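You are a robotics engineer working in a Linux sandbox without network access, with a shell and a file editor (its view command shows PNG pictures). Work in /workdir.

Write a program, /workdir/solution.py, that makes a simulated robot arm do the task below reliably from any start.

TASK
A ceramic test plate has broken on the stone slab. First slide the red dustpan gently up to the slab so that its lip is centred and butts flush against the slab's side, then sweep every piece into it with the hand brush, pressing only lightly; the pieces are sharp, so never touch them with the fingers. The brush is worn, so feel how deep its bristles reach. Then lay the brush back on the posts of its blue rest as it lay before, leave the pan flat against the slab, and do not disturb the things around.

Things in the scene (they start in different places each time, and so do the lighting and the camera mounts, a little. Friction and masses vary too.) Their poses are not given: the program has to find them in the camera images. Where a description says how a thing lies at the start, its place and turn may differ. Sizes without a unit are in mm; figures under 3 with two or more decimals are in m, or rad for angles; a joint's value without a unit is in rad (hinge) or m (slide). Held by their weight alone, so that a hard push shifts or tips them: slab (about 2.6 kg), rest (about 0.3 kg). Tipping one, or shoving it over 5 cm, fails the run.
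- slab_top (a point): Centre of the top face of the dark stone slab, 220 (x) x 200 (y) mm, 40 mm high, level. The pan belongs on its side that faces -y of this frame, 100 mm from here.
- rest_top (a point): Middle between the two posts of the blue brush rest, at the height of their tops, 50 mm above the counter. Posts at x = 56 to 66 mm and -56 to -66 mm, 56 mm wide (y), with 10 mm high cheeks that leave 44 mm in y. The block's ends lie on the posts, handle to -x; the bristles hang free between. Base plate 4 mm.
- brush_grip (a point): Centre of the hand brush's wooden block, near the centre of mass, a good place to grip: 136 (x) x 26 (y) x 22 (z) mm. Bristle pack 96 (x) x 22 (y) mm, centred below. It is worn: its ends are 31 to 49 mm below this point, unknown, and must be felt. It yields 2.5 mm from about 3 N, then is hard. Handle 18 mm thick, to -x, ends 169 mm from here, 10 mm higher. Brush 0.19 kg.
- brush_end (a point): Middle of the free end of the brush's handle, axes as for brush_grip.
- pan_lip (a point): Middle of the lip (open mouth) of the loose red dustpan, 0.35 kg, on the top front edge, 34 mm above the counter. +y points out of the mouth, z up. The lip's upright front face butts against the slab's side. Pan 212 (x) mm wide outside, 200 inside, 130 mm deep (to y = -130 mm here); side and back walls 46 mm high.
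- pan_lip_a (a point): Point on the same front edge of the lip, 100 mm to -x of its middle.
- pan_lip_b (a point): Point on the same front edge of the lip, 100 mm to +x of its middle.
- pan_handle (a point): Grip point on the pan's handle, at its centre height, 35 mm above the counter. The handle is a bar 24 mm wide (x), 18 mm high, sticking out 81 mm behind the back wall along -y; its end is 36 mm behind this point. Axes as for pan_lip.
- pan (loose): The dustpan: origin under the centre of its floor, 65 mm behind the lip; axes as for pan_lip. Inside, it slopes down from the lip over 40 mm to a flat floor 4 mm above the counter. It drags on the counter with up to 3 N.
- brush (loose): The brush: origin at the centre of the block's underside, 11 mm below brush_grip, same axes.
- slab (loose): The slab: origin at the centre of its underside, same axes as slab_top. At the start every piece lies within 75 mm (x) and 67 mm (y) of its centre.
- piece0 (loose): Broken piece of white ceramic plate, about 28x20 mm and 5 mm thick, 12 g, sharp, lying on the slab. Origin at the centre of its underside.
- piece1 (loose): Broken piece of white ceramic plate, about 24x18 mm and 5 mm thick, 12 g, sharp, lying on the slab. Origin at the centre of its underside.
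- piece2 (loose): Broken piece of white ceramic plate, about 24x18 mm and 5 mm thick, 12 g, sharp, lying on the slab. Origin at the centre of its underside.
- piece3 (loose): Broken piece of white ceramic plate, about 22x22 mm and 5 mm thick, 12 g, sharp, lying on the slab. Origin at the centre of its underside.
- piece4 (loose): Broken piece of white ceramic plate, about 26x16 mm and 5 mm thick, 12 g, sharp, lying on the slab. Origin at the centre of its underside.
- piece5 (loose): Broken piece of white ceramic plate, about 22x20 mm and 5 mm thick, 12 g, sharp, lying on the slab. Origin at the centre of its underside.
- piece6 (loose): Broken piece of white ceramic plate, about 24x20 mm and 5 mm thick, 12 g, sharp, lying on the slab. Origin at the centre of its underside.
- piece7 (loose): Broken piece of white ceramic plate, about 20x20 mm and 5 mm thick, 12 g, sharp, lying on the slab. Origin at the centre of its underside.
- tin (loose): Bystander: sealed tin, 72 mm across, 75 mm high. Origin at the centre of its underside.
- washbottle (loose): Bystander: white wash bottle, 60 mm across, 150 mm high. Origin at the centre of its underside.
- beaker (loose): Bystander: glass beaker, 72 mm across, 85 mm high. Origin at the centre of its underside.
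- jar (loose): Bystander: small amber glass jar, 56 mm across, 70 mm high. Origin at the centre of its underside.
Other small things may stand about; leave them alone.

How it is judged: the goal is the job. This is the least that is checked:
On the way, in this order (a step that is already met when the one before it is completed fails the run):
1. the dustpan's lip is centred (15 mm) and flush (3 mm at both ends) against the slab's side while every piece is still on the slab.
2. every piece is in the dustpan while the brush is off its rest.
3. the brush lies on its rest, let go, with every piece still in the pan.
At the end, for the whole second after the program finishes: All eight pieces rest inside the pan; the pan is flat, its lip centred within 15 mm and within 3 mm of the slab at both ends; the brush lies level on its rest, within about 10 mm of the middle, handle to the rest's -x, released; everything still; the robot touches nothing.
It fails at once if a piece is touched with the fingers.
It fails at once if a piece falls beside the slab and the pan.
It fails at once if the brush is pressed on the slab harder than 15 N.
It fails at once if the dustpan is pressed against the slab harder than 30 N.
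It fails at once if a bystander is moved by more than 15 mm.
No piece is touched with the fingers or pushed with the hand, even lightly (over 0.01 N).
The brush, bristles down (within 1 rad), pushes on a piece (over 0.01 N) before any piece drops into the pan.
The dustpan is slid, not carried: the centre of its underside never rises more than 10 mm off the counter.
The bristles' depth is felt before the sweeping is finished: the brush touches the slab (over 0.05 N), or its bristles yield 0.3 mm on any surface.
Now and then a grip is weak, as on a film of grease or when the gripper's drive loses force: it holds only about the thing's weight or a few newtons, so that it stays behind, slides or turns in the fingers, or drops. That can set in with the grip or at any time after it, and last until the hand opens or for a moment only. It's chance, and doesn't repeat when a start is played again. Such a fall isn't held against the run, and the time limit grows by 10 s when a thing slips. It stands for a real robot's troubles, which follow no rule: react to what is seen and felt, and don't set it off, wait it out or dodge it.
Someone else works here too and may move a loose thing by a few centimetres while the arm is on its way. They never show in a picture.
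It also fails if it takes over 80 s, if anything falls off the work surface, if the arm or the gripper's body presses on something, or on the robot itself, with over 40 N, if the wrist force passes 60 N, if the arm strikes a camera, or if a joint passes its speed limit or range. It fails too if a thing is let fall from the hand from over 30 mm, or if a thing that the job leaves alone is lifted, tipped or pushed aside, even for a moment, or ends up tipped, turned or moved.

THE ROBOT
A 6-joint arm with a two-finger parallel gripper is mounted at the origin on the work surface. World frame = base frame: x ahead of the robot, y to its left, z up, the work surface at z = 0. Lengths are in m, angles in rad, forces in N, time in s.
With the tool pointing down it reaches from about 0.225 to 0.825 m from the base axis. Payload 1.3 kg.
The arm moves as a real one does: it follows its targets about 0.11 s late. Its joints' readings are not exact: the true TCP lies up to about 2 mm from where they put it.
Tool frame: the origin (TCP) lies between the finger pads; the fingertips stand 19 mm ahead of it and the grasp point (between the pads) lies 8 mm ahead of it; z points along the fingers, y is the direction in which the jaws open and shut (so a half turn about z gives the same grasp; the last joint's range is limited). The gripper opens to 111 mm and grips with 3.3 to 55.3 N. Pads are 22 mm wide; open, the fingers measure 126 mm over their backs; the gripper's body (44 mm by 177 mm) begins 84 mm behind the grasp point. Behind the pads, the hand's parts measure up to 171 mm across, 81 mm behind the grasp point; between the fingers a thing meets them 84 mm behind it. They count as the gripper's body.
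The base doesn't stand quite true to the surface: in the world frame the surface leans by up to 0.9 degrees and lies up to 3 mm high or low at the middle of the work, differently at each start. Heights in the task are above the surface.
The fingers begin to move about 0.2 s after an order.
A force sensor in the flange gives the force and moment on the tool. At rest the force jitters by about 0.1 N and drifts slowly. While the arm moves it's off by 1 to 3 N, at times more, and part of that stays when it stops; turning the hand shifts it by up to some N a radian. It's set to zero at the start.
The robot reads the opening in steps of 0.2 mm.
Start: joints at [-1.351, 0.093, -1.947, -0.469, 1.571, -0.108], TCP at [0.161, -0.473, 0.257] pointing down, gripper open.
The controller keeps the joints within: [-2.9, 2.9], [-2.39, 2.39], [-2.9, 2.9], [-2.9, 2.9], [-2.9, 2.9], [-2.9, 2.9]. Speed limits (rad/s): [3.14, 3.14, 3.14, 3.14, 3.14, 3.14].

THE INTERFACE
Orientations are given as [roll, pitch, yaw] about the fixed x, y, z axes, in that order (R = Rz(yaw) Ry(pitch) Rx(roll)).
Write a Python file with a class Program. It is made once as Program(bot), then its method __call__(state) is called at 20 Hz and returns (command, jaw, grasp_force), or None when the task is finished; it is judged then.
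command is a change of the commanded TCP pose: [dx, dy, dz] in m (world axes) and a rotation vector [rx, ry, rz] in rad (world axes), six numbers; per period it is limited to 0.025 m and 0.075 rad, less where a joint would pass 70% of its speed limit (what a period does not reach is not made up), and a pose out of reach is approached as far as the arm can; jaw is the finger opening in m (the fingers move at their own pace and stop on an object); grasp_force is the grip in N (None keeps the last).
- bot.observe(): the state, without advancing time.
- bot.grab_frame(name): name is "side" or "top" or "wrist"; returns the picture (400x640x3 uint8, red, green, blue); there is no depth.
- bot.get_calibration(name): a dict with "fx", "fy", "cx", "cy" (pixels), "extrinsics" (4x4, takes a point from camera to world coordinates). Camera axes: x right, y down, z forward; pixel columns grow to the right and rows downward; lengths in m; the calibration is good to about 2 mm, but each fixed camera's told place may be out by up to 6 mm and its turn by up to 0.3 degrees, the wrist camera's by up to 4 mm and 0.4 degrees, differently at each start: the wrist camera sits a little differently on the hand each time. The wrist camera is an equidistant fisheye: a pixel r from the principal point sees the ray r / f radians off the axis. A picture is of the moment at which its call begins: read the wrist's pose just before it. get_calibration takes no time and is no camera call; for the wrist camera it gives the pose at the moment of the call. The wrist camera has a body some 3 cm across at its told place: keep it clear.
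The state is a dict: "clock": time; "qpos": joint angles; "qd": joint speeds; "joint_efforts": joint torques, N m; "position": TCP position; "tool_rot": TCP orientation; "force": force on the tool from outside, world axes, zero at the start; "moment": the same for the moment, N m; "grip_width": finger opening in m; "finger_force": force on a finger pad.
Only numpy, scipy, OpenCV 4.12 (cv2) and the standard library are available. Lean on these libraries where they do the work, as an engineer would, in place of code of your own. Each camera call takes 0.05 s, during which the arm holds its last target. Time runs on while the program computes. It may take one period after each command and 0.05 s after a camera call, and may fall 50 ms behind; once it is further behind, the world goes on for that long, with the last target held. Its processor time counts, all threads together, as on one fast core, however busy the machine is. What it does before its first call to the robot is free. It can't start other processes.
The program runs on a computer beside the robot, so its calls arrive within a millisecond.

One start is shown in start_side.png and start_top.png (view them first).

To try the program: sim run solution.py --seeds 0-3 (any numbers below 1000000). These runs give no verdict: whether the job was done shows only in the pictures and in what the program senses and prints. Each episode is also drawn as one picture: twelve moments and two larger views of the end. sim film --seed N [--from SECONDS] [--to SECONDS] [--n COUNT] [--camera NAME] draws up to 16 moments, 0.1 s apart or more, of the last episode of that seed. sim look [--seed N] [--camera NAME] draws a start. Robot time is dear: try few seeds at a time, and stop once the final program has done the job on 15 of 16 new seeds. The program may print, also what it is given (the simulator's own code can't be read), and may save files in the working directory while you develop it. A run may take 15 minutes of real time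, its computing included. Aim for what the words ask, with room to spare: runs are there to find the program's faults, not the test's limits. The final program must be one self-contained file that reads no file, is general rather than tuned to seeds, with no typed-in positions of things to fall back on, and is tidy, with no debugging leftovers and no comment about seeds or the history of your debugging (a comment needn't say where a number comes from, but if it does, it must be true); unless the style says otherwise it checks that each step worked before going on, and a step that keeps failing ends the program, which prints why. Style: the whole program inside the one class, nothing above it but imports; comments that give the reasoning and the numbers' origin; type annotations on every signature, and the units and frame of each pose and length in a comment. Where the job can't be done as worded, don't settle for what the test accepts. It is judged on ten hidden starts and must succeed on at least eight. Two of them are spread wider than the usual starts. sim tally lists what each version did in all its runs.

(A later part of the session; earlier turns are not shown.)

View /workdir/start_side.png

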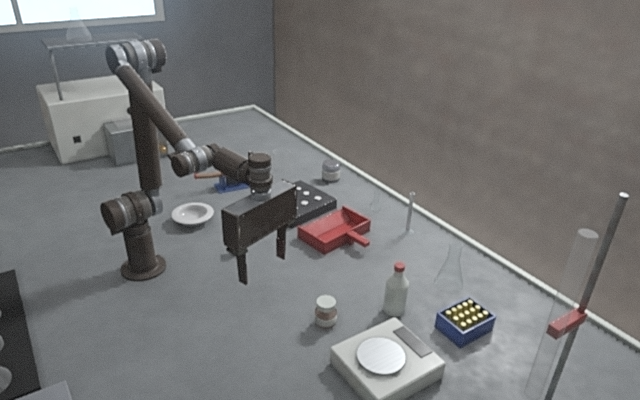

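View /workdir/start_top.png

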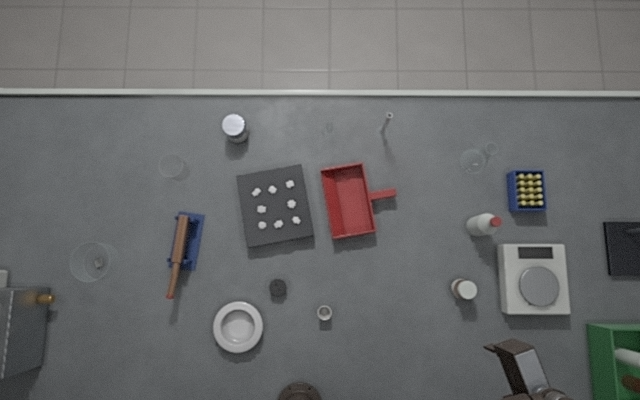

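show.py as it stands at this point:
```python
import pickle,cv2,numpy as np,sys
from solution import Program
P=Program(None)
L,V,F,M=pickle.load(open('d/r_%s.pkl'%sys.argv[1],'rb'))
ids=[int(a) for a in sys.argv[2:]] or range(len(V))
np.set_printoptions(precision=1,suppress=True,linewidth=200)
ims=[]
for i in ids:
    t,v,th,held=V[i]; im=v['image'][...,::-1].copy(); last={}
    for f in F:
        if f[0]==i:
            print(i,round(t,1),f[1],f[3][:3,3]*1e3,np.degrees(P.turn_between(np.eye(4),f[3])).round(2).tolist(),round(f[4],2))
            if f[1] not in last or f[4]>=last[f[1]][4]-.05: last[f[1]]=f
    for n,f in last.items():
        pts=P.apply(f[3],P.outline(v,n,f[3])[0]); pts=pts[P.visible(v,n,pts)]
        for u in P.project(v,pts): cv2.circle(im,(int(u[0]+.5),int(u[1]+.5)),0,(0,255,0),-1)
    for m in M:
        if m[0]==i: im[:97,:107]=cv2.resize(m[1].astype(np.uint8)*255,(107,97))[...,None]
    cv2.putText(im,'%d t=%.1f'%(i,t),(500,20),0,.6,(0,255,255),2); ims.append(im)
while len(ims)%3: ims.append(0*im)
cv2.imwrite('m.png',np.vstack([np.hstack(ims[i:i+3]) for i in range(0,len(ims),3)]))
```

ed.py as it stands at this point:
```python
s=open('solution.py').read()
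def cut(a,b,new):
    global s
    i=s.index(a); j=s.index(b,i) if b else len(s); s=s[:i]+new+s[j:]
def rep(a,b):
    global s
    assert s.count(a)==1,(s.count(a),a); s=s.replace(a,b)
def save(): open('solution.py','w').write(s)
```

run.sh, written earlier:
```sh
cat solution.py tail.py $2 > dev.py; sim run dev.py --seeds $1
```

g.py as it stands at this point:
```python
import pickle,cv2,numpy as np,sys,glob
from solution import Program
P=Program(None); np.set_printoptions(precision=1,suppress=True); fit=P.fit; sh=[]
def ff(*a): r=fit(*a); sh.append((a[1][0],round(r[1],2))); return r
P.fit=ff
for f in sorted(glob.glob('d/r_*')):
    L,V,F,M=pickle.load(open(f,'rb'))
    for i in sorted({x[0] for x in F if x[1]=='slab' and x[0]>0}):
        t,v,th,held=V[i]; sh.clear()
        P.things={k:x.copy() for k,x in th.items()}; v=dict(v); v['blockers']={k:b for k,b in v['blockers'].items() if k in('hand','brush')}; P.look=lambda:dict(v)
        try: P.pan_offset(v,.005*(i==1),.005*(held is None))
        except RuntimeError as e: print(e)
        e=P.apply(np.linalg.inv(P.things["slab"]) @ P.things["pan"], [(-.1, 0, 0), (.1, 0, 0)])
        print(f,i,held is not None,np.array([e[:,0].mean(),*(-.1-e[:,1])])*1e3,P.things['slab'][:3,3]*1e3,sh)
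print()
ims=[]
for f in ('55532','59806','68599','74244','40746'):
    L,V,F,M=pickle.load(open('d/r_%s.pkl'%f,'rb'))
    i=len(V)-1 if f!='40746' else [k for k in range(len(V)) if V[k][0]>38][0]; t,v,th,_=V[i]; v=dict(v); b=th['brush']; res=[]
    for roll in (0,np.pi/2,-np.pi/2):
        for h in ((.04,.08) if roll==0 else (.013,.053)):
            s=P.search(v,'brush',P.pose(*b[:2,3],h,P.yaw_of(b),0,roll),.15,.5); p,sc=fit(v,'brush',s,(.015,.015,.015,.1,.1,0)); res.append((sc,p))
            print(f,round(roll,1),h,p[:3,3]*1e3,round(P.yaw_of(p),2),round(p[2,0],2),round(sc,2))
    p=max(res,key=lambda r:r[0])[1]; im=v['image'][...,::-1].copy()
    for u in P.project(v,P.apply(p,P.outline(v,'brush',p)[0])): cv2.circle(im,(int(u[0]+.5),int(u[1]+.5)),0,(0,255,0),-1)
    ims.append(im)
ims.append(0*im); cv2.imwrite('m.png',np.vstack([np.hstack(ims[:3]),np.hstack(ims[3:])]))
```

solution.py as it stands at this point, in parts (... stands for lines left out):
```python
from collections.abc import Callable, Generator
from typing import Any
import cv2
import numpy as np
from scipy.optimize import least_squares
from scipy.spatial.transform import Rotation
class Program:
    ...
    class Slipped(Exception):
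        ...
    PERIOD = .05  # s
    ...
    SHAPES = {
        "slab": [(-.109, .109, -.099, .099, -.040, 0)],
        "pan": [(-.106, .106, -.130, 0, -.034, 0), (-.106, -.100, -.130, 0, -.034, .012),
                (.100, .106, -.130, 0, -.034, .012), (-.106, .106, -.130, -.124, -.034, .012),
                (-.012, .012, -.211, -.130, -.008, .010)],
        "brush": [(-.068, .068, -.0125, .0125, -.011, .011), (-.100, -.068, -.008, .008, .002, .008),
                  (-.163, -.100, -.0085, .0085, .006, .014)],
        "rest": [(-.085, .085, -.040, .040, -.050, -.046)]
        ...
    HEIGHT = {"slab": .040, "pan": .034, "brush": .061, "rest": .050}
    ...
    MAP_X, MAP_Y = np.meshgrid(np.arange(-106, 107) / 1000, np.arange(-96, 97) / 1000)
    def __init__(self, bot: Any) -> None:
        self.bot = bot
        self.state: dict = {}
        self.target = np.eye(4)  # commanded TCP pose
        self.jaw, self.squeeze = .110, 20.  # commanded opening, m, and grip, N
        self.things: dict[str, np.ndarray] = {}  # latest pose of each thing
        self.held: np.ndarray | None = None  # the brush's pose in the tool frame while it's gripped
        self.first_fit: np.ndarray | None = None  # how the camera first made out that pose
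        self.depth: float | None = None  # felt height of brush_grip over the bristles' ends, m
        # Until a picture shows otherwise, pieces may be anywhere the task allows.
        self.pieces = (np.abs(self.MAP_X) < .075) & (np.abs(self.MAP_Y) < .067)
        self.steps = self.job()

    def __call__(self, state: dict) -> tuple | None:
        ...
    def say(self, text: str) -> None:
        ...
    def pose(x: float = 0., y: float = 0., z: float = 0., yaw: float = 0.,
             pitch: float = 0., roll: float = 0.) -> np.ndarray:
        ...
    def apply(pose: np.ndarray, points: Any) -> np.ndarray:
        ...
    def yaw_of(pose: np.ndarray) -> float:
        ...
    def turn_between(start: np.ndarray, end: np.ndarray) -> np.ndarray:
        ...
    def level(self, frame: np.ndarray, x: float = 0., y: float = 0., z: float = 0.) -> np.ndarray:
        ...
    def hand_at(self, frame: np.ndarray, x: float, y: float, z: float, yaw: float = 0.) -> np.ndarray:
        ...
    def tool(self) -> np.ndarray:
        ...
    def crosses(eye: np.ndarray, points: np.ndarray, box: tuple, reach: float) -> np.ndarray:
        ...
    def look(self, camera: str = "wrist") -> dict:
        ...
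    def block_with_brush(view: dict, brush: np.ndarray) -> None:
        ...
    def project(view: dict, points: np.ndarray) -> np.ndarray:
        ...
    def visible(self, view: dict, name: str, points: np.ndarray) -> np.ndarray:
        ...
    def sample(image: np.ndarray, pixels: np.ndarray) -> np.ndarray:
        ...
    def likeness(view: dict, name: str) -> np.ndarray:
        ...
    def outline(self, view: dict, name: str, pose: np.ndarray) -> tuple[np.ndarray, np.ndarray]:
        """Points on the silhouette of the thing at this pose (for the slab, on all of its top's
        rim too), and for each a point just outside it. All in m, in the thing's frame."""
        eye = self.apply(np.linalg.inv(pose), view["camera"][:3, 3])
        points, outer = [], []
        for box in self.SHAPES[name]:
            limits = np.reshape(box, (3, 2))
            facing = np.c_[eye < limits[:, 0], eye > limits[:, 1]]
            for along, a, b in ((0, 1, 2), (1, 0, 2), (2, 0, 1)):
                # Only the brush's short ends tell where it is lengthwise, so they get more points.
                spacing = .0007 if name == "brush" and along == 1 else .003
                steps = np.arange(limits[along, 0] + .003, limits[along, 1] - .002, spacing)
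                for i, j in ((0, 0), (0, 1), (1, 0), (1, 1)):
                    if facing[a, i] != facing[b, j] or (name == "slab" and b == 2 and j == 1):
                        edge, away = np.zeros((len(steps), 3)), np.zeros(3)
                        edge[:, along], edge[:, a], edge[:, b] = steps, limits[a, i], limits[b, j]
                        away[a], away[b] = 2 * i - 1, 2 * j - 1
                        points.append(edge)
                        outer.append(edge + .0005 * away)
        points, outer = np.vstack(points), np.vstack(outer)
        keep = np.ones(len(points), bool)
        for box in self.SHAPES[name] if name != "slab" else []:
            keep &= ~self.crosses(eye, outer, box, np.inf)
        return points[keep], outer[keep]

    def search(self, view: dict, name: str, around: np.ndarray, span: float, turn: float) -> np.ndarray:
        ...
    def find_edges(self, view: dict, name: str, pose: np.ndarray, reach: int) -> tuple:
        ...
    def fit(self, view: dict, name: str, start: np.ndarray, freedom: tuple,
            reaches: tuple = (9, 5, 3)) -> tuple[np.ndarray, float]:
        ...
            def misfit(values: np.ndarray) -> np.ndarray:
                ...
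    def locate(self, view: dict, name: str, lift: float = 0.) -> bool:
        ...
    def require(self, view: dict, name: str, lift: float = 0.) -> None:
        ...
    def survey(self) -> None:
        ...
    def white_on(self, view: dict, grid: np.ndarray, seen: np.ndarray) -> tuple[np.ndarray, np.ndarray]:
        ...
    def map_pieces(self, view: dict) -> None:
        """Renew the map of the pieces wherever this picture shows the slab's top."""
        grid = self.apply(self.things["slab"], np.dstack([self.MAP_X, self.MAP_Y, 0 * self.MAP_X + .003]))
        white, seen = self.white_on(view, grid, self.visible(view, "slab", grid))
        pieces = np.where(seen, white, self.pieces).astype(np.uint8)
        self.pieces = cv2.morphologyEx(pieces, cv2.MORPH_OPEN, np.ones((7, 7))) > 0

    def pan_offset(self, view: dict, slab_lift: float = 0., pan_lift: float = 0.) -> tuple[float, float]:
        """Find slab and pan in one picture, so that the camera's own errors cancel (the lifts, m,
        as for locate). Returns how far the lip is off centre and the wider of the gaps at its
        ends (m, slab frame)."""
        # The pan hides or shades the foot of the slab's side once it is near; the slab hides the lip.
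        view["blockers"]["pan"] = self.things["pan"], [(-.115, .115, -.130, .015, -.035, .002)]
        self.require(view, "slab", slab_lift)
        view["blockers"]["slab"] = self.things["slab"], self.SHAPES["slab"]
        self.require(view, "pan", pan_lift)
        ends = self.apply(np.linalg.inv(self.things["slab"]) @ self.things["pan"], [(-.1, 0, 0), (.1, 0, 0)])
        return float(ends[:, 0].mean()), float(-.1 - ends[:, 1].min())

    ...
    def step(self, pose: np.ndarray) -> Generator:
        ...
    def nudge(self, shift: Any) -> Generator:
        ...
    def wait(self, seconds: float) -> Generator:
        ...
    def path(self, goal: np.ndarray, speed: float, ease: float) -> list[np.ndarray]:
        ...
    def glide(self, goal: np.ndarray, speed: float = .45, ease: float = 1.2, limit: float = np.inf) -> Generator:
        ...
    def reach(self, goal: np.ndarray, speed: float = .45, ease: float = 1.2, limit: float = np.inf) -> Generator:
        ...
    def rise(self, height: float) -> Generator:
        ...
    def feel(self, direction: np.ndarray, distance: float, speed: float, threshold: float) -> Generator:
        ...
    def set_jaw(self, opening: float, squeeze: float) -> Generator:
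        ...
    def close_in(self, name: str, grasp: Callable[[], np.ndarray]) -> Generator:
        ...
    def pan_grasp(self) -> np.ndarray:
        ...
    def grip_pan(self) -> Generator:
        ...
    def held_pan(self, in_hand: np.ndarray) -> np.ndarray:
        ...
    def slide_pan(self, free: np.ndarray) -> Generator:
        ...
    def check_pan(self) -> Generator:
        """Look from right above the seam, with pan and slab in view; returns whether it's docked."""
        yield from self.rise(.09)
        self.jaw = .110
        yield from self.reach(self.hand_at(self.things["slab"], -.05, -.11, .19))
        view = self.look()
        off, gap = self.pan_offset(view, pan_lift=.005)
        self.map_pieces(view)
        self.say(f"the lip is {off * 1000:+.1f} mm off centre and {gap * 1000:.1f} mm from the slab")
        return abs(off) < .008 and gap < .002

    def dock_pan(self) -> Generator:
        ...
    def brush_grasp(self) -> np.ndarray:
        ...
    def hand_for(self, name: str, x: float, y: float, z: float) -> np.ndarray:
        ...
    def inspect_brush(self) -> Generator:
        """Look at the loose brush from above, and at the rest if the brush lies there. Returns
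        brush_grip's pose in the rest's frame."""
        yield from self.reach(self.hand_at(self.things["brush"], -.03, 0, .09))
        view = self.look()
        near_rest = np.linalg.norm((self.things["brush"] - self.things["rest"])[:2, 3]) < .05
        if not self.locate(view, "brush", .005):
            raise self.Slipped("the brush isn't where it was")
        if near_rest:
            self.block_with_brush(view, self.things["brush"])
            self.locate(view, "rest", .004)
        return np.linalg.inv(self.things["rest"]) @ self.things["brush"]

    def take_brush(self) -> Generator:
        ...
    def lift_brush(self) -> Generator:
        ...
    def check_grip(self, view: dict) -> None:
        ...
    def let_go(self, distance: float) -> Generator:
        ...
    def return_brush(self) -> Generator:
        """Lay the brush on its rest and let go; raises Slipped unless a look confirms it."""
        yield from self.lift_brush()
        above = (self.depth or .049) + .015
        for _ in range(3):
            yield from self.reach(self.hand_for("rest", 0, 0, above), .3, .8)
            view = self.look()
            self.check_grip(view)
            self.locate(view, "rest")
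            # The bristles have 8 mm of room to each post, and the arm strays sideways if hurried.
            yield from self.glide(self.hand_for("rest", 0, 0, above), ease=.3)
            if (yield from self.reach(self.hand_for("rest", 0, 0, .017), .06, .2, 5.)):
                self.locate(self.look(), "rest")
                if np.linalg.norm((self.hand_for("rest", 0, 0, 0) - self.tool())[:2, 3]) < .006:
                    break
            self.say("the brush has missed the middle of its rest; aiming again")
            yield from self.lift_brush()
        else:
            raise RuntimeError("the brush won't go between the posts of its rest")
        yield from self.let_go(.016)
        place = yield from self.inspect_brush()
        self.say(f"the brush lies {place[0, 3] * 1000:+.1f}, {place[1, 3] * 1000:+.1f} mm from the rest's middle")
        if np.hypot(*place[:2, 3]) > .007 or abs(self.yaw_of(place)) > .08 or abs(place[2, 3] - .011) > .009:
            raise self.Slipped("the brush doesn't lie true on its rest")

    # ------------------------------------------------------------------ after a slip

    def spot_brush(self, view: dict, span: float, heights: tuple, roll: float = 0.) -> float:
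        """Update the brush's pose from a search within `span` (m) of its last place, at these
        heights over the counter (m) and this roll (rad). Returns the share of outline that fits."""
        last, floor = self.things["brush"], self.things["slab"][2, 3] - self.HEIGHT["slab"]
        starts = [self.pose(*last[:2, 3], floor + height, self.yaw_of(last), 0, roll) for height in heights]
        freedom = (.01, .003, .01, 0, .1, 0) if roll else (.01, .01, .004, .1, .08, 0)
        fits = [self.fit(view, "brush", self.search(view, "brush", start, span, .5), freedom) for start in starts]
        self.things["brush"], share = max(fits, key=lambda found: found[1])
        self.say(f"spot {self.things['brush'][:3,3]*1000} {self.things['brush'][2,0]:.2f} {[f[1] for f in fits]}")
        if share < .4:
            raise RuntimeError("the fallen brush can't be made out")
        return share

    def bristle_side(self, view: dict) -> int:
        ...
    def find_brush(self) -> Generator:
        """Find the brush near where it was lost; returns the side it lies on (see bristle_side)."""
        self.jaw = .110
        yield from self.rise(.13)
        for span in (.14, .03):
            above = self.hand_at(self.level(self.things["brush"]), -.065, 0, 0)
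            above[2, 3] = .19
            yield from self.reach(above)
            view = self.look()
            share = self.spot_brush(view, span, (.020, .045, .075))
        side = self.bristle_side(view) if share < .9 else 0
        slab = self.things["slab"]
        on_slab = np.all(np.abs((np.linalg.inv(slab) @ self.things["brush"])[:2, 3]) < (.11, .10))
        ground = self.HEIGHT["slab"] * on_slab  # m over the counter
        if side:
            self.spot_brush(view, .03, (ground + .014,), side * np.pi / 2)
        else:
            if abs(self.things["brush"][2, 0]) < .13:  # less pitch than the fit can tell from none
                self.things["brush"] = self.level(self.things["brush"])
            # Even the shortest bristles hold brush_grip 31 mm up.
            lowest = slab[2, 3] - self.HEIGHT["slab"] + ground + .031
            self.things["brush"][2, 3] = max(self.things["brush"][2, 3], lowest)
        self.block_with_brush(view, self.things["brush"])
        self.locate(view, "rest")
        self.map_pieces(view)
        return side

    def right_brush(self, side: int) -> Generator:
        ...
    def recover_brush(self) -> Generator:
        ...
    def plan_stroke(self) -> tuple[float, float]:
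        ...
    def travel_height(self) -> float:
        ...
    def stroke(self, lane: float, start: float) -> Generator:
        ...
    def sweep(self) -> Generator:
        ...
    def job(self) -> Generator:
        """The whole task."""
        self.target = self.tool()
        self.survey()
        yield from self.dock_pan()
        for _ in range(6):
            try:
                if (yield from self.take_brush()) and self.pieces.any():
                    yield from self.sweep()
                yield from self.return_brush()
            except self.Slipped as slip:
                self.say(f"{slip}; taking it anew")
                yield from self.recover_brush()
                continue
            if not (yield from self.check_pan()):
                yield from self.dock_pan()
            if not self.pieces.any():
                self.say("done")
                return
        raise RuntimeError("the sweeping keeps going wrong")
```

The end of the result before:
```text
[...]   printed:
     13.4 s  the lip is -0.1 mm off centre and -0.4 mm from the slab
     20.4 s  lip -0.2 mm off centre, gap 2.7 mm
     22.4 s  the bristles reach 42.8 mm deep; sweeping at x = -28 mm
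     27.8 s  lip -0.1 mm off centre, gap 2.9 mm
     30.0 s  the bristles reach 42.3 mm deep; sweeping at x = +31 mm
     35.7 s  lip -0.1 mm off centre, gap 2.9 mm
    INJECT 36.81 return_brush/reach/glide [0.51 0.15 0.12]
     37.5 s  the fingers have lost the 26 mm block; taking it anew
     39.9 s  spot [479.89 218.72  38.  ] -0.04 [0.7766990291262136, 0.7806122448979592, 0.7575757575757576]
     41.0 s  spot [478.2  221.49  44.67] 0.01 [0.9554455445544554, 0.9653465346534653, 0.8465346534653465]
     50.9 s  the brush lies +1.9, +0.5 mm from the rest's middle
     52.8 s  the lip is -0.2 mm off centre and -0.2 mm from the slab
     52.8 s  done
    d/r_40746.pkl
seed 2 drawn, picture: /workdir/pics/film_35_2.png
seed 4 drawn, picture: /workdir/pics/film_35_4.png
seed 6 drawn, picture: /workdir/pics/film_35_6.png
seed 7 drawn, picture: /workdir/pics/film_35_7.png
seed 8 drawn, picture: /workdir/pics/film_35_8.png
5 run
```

```bash
cd /workdir; python3 show.py 74244 7 12 13 14 15 16 | grep -E 'brush|rest'; python3 show.py 40746 7 17 18 19 20 | grep brush; python3 show.py 59806 7 17 18 19 20 | grep brush;  python3 show.py 74244 13 14 15 >/dev/null
```

View /workdir/m.png

```text
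7 14.9 brush [587.5 260.5  65. ] [0.0, 0.0, -3.42] 0.98
7 14.9 rest [589.7 261.7  56.1] [0.0, 0.0, -3.56] 0.98
12 22.9 brush [599.  145.8  78.2] [-0.17, -3.26, -5.96] 0.98
12 22.9 brush [598.1 146.   87.5] [-0.45, -8.59, -5.95] 0.95
12 22.9 brush [598.  146.   84.6] [-0.53, -10.29, -5.91] 0.98
13 23.8 brush [592.9 146.8  88.9] [-0.33, -6.36, -5.88] 0.77
13 23.8 brush [595.6 146.5  87. ] [-0.33, -6.46, -5.84] 0.96
13 23.8 brush [595.6 146.5  86.8] [-0.33, -6.41, -5.83] 0.96
13 23.8 rest [589.2 262.1  56.1] [0.0, 0.0, -3.63] 1.0
14 24.4 brush [597.4 146.1  89.7] [0.0, 0.0, -5.93] 0.92
14 24.4 brush [597.3 146.1  90. ] [0.0, 0.0, -5.9] 0.92
15 25.9 brush [599.2 146.3  89.7] [0.0, 0.0, -5.96] 0.9
15 25.9 brush [599.2 146.3  89.7] [0.0, 0.0, -5.95] 0.91
16 26.6 brush [600.  146.9  89.7] [0.0, 0.0, -6.21] 0.81
16 26.6 brush [600.1 146.9  89.7] [0.0, 0.0, -6.16] 0.81
16 26.6 brush [600.1 146.9  89.7] [0.0, 0.0, -6.16] 0.84
16 26.6 brush [599.2 146.   78.8] [-0.34, -5.1, -5.05] 0.99
7 15.3 brush [447.4 301.3  58.8] [0.0, 0.0, -4.62] 0.98
17 39.9 brush [486.8 210.7  14. ] [-0.01, -1.15, -0.54] 0.78
17 39.9 brush [479.9 218.7  38. ] [0.03, 2.4, -1.21] 0.78
17 39.9 brush [480.7 217.   33. ] [0.0, -1.96, 0.0] 0.76
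18 41.0 brush [478.  221.5  46. ] [-0.0, -1.24, -0.01] 0.96
18 41.0 brush [478.2 221.5  44.7] [-0.0, -0.51, -0.02] 0.97
18 41.0 brush [477.  221.5  50.8] [0.0, -0.31, 0.0] 0.85
19 41.9 brush [479.1 221.6  44.1] [0.0, 0.0, -0.02] 1.0
20 43.4 brush [479.3 222.1  44.1] [0.0, 0.0, -0.18] 0.94
7 16.3 brush [564.4 403.5  56.9] [0.0, 0.0, -0.74] 0.99
17 43.3 brush [569.4 186.7  23.4] [0.12, 2.07, -6.84] 0.89
17 43.3 brush [569.2 187.1  24.3] [0.09, 1.51, -6.56] 0.86
17 43.3 brush [560.3 209.2  67.4] [-0.03, -0.6, -4.9] 0.42
18 44.4 brush [566.7 189.8  35.8] [-0.18, -3.58, -5.6] 0.96
18 44.4 brush [566.4 189.9  37.6] [-0.21, -4.38, -5.59] 0.96
18 44.4 brush [566.2 189.9  38.4] [-0.23, -4.7, -5.57] 0.95
19 45.3 brush [568.1 189.4  33. ] [0.0, 0.0, -5.7] 0.94
20 46.8 brush [569.1 189.2  33. ] [0.0, 0.0, -5.68] 0.94
```

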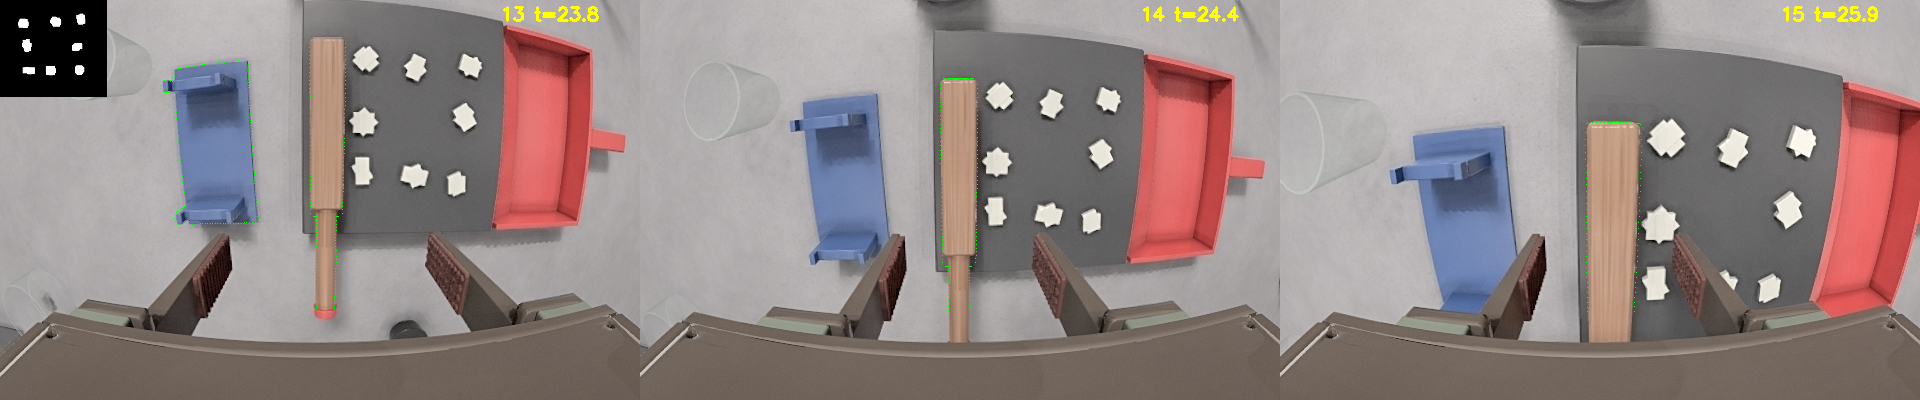

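```bash
cd /workdir; python3 - <<'E'
from ed import *
rep('''                spacing = .0007 if name == "brush" and along == 1 else .003
                steps = np.arange(limits[along, 0] + .003, limits[along, 1] - .002, spacing)''','''                spacing, margin = (.0007, .0015) if name == "brush" and along > 0 else (.003, .003)
                steps = np.arange(limits[along, 0] + margin, limits[along, 1] - margin + 1e-6, spacing)''')
rep('''    def spot_brush(self, view: dict, span: float, heights: tuple, roll: float = 0.) -> float:
        """Update the brush's pose from a search within `span` (m) of its last place, at these
        heights over the counter (m) and this roll (rad). Returns the share of outline that fits."""''','''    def spot_brush(self, view: dict, span: float, heights: Any, roll: float = 0., pitch: float = 0.) -> float:
        """Update the brush's pose from a search within `span` (m) of its last place, at these
        heights over the counter (m), this roll, and a pitch of up to about `pitch` (rad). Returns
        the share of the outline that fits."""''')
rep("(.01, .01, .004, .1, .08, 0)","(.01, .01, .004, .1, pitch, 0)")
cut('''        else:
            if abs(self.things["brush"][2, 0]) < .13''','''        self.block_with_brush(view, self.things["brush"])
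        self.locate(view, "rest")
        self.map''','''        elif share < .85:  # not standing level: caught on something
            self.spot_brush(view, .03, (ground + .04, ground + .065), pitch=.15)
        # Even the shortest bristles hold an upright brush's grip 31 mm up.
        lowest = slab[2, 3] - self.HEIGHT["slab"] + ground + (.011 if side else .031)
        self.things["brush"][2, 3] = max(self.things["brush"][2, 3], lowest)
''')
rep('''        for span in (.14, .03):''','''        for span, heights in ((.14, (.020, .050, .080)), (.03, (.015, .030, .045, .060, .075, .090))):''')
rep("self.spot_brush(view, span, (.020, .045, .075))","self.spot_brush(view, span, heights)")
rep('''        near_rest = np.linalg.norm((self.things["brush"] - self.things["rest"])[:2, 3]) < .05
        if not self.locate(view, "brush", .005):''','''        near_rest = np.linalg.norm((self.things["brush"] - self.things["rest"])[:2, 3]) < .02
        if not self.locate(view, "brush", .005 * near_rest):''')
cut('''            if (yield from self.reach(self.hand_for("rest", 0, 0, .017)''','''            self.say("the brush has missed''','''            yield from self.reach(self.hand_for("rest", 0, 0, .017), .06, .2, 5.)
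            self.locate(self.look(), "rest")
            # Bristles caught on a post would hold the block 20 mm or more too high.
            off = (self.tool() - self.hand_for("rest", 0, 0, .011))[:3, 3]
            if np.hypot(*off[:2]) < .006 and off[2] < .016:
                break
''')
save()
E
cat > g.py <<'E'
import pickle,cv2,numpy as np,sys,glob
from solution import Program
P=Program(None); np.set_printoptions(precision=2,suppress=True); P.state={'clock':0}
for f,i,true in (('74244',13,76),('40746',18,43),('59806',18,30),('55083',12,62),('55532',14,60),('68599',16,65),('68599',14,'side 60'),('55532',12,'side 14')):
    L,V,F,M=pickle.load(open('d/r_%s.pkl'%f,'rb')); t,v,th,_=V[i]; v=dict(v); v['blockers']={'hand':v['blockers']['hand']}; P.things=dict(th); print(f,t,true)
    P.spot_brush(v,.03,(.015, .030, .045, .060, .075, .090)); s=P.bristle_side(v)
    if s and 'side' in str(true): P.spot_brush(v,.03,(.054 if '60' in true else .014,),s*np.pi/2)
E
python3 g.py | sed 's/np.float32//g; s/\(\.[0-9][0-9]\)[0-9]*/\1/g'
```

```text
74244 23.75 76
  0.0 s  spot [598.57 145.9   77.37] 0.00 [0.79, 0.98, 0.79, 0.95, 0.95, 0.93]
  0.0 s  stripes [(0.00), (0.13)]
40746 40.95 43
  0.0 s  spot [478.48 221.48  43.69] 0.00 [0.97, 0.97, 0.97, 0.97, 0.83, 0.92]
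  0.0 s  stripes [(0.01), (0.00)]
59806 44.35 30
  0.0 s  spot [568.01 189.62  28.73] 0.00 [0.97, 0.97, 0.83, 0.85, 0.85, 0.82]
  0.0 s  stripes [(0.01), (0.00)]
55083 22.15 62
  0.0 s  spot [536.47 438.64  62.07] 0.00 [0.98, 0.98, 0.97, 0.97, 0.97, 0.98]
  0.0 s  stripes [(0.00), (0.02)]
55532 36.06 60
  0.0 s  spot [571.02 385.9   58.23] 0.00 [1.0, 1.0, 1.0, 1.0, 0.94, 1.0]
  0.0 s  stripes [(0.01), (0.02)]
68599 42.55 65
  0.0 s  spot [473.07 353.81  67.32] 0.00 [0.95, 0.95, 0.95, 0.95, 0.95, 0.92]
  0.0 s  stripes [(0.01), (0.01)]
68599 31.50 side 60
  0.0 s  spot [594.34 155.45  35.01] 0.00 [0.64, 0.62, 0.59, 0.60, 0.63, 0.48]
  0.0 s  stripes [(0.00), (0.36)]
  0.0 s  spot [588.78 155.93  60.25] 0.00 [0.54]
55532 23.87 side 14
  0.0 s  spot [584.68 338.44   7.21] 0.00 [0.62, 0.35, 0.47, 0.47, 0.63, 0.31]
  0.0 s  stripes [(0.02), (0.26)]
  0.0 s  spot [582.9  338.82  12.4 ] -0.00 [0.72]
```

```bash
cd /workdir; python3 - <<'E'
from ed import *
import ed,re
ed.s=re.sub(r' *self\.say\(f"(slip|spot|stripes|lip) .*\n','',ed.s)
rep('''    def pan_offset(''','''    def white_in_pan(self, view: dict) -> int:
        """Area (mm^2) of ceramic seen on the pan's floor and slope."""
        xs, ys = np.meshgrid(np.arange(-.097, .097, .001), np.arange(-.121, -.003, .001))
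        floor = np.maximum(-.030, .75 * ys) + .003  # the slope falls 30 mm in 40; pan frame
        grid = self.apply(self.things["pan"], np.dstack([xs, ys, floor]))
        return int(self.white_on(view, grid, self.visible(view, "pan", grid))[0].sum())

    def pan_offset(''')
rep('''        self.map_pieces(view)
        self.say(f"the lip is''','''        self.map_pieces(view)
        self.collected = self.white_in_pan(view)
        self.say(f"the lip is''')
rep('''        self.steps = self.job()''','''        self.collected = 0  # area of ceramic last seen in the pan, mm^2
        self.steps = self.job()''')
rep('''                self.say("done")
''','''                # Eight pieces cover 3500 mm^2 or more; they may overlap, so they can't be counted.
                if self.collected < 2000:
                    raise RuntimeError("the slab is clear, but the pan holds too few pieces")
                self.say(f"done: the slab is clear and {self.collected} mm^2 of ceramic lie in the pan")
''')
save()
E
rm d/r_*; sh run.sh 10-17 | cut -c1-150
```

```text
seed 10: ran (47.59 s, 0.44 s of it while the program computed)
  peaks (forces smoothed over 0.04 s; joint_speed as a share of its limit): {'wrist_N': 8.75, 'joint_speed': 0.41}
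  printed:
     13.2 s  the lip is +0.2 mm off centre and 0.3 mm from the slab
     23.5 s  the bristles reach 46.4 mm deep; sweeping at x = +27 mm
     31.0 s  the bristles reach 47.0 mm deep; sweeping at x = -34 mm
     43.8 s  the brush lies +1.9, -0.4 mm from the rest's middle
     46.2 s  the lip is +0.1 mm off centre and 0.7 mm from the slab
     46.2 s  done: the slab is clear and 2986 mm^2 of ceramic lie in the pan
    d/r_65259.pkl
seed 11: ran (49.51 s, 0.51 s of it while the program computed)
  peaks (forces smoothed over 0.04 s; joint_speed as a share of its limit): {'wrist_N': 5.0, 'joint_speed': 0.5}
  printed:
     13.3 s  the lip is -1.5 mm off centre and -1.3 mm from the slab
     25.1 s  the bristles reach 34.7 mm deep; sweeping at x = -28 mm
     32.7 s  the bristles reach 34.8 mm deep; sweeping at x = +36 mm
     45.7 s  the brush lies +2.0, -0.8 mm from the rest's middle
     48.1 s  the lip is -1.5 mm off centre and -1.3 mm from the slab
     48.1 s  done: the slab is clear and 2599 mm^2 of ceramic lie in the pan
    d/r_52496.pkl
seed 12: ran (1.35 s)
  peaks (forces smoothed over 0.04 s; joint_speed as a share of its limit): {'wrist_N': 0.57, 'joint_speed': 0.01}
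  printed:
      0.0 s  giving up: the slab isn't to be seen from above
    d/r_33241.pkl
seed 13: ran (45.99 s, 0.74 s of it while the program computed)
  peaks (forces smoothed over 0.04 s; joint_speed as a share of its limit): {'wrist_N': 7.56, 'joint_speed': 0.47}
  printed:
     13.8 s  the lip is -3.0 mm off centre and 0.3 mm from the slab
     23.1 s  the bristles reach 41.0 mm deep; sweeping at x = +29 mm
     30.7 s  the bristles reach 41.9 mm deep; sweeping at x = -41 mm
     42.8 s  the brush lies +2.5, -1.1 mm from the rest's middle
     44.5 s  the lip is -3.0 mm off centre and -0.1 mm from the slab
     44.5 s  done: the slab is clear and 2822 mm^2 of ceramic lie in the pan
    d/r_58626.pkl
seed 14: ran (47.51 s, 0.61 s of it while the program computed)
  peaks (forces smoothed over 0.04 s; joint_speed as a share of its limit): {'wrist_N': 7.43, 'joint_speed': 0.38}
  printed:
     13.8 s  the lip is -1.1 mm off centre and 0.3 mm from the slab
     24.1 s  the bristles reach 43.2 mm deep; sweeping at x = +27 mm
     31.9 s  the bristles reach 42.6 mm deep; sweeping at x = -38 mm
     44.1 s  the brush lies +1.9, +0.7 mm from the rest's middle
     46.2 s  the lip is -0.9 mm off centre and -0.5 mm from the slab
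     46.2 s  done: the slab is clear and 2740 mm^2 of ceramic lie in the pan
    d/r_44001.pkl
seed 15: ran (52.63 s, 0.48 s of it while the program computed)
  peaks (forces smoothed over 0.04 s; joint_speed as a share of its limit): {'wrist_N': 7.96, 'joint_speed': 0.48}
  printed:
      8.9 s  the pan has slipped in the fingers; gripping it anew
     20.8 s  the lip is -1.7 mm off centre and -1.1 mm from the slab
     29.9 s  the bristles reach 47.8 mm deep; sweeping at x = +27 mm
     37.5 s  the bristles reach 46.6 mm deep; sweeping at x = -35 mm
     49.4 s  the brush lies +1.9, +1.1 mm from the rest's middle
     51.2 s  the lip is -1.9 mm off centre and -1.3 mm from the slab
     51.2 s  done: the slab is clear and 2585 mm^2 of ceramic lie in the pan
    d/r_60523.pkl
seed 16: ran (47.82 s, 0.82 s of it while the program computed)
  peaks (forces smoothed over 0.04 s; joint_speed as a share of its limit): {'wrist_N': 8.51, 'joint_speed': 0.38}
  printed:
     13.5 s  the lip is -4.2 mm off centre and 2.0 mm from the slab
     23.6 s  the bristles reach 39.5 mm deep; sweeping at x = -28 mm
     31.2 s  the bristles reach 39.3 mm deep; sweeping at x = +35 mm
     44.1 s  the brush lies +2.2, +0.8 mm from the rest's middle
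     46.4 s  the lip is -4.5 mm off centre and 1.2 mm from the slab
     46.4 s  giving up: the slab is clear, but the pan holds too few pieces
    d/r_64313.pkl
seed 17: ran (44.41 s, 0.56 s of it while the program computed)
  peaks (forces smoothed over 0.04 s; joint_speed as a share of its limit): {'wrist_N': 7.57, 'joint_speed': 0.41}
  printed:
     13.3 s  the lip is -0.6 mm off centre and -0.8 mm from the slab
     22.2 s  the bristles reach 39.7 mm deep; sweeping at x = -26 mm
     29.7 s  the bristles reach 39.7 mm deep; sweeping at x = +34 mm
     41.4 s  the brush lies +1.5, -0.1 mm from the rest's middle
     43.0 s  the lip is +0.4 mm off centre and -0.4 mm from the slab
     43.0 s  done: the slab is clear and 2881 mm^2 of ceramic lie in the pan
    d/r_52971.pkl
seed 10 drawn, picture: /workdir/pics/film_43_10.png
seed 11 drawn, picture: /workdir/pics/film_43_11.png
seed 13 drawn, picture: /workdir/pics/film_43_13.png
seed 14 drawn, picture: /workdir/pics/film_43_14.png
seed 15 drawn, picture: /workdir/pics/film_43_15.png
seed 16 drawn, picture: /workdir/pics/film_43_16.png
seed 17 drawn, picture: /workdir/pics/film_43_17.png
8 run
```

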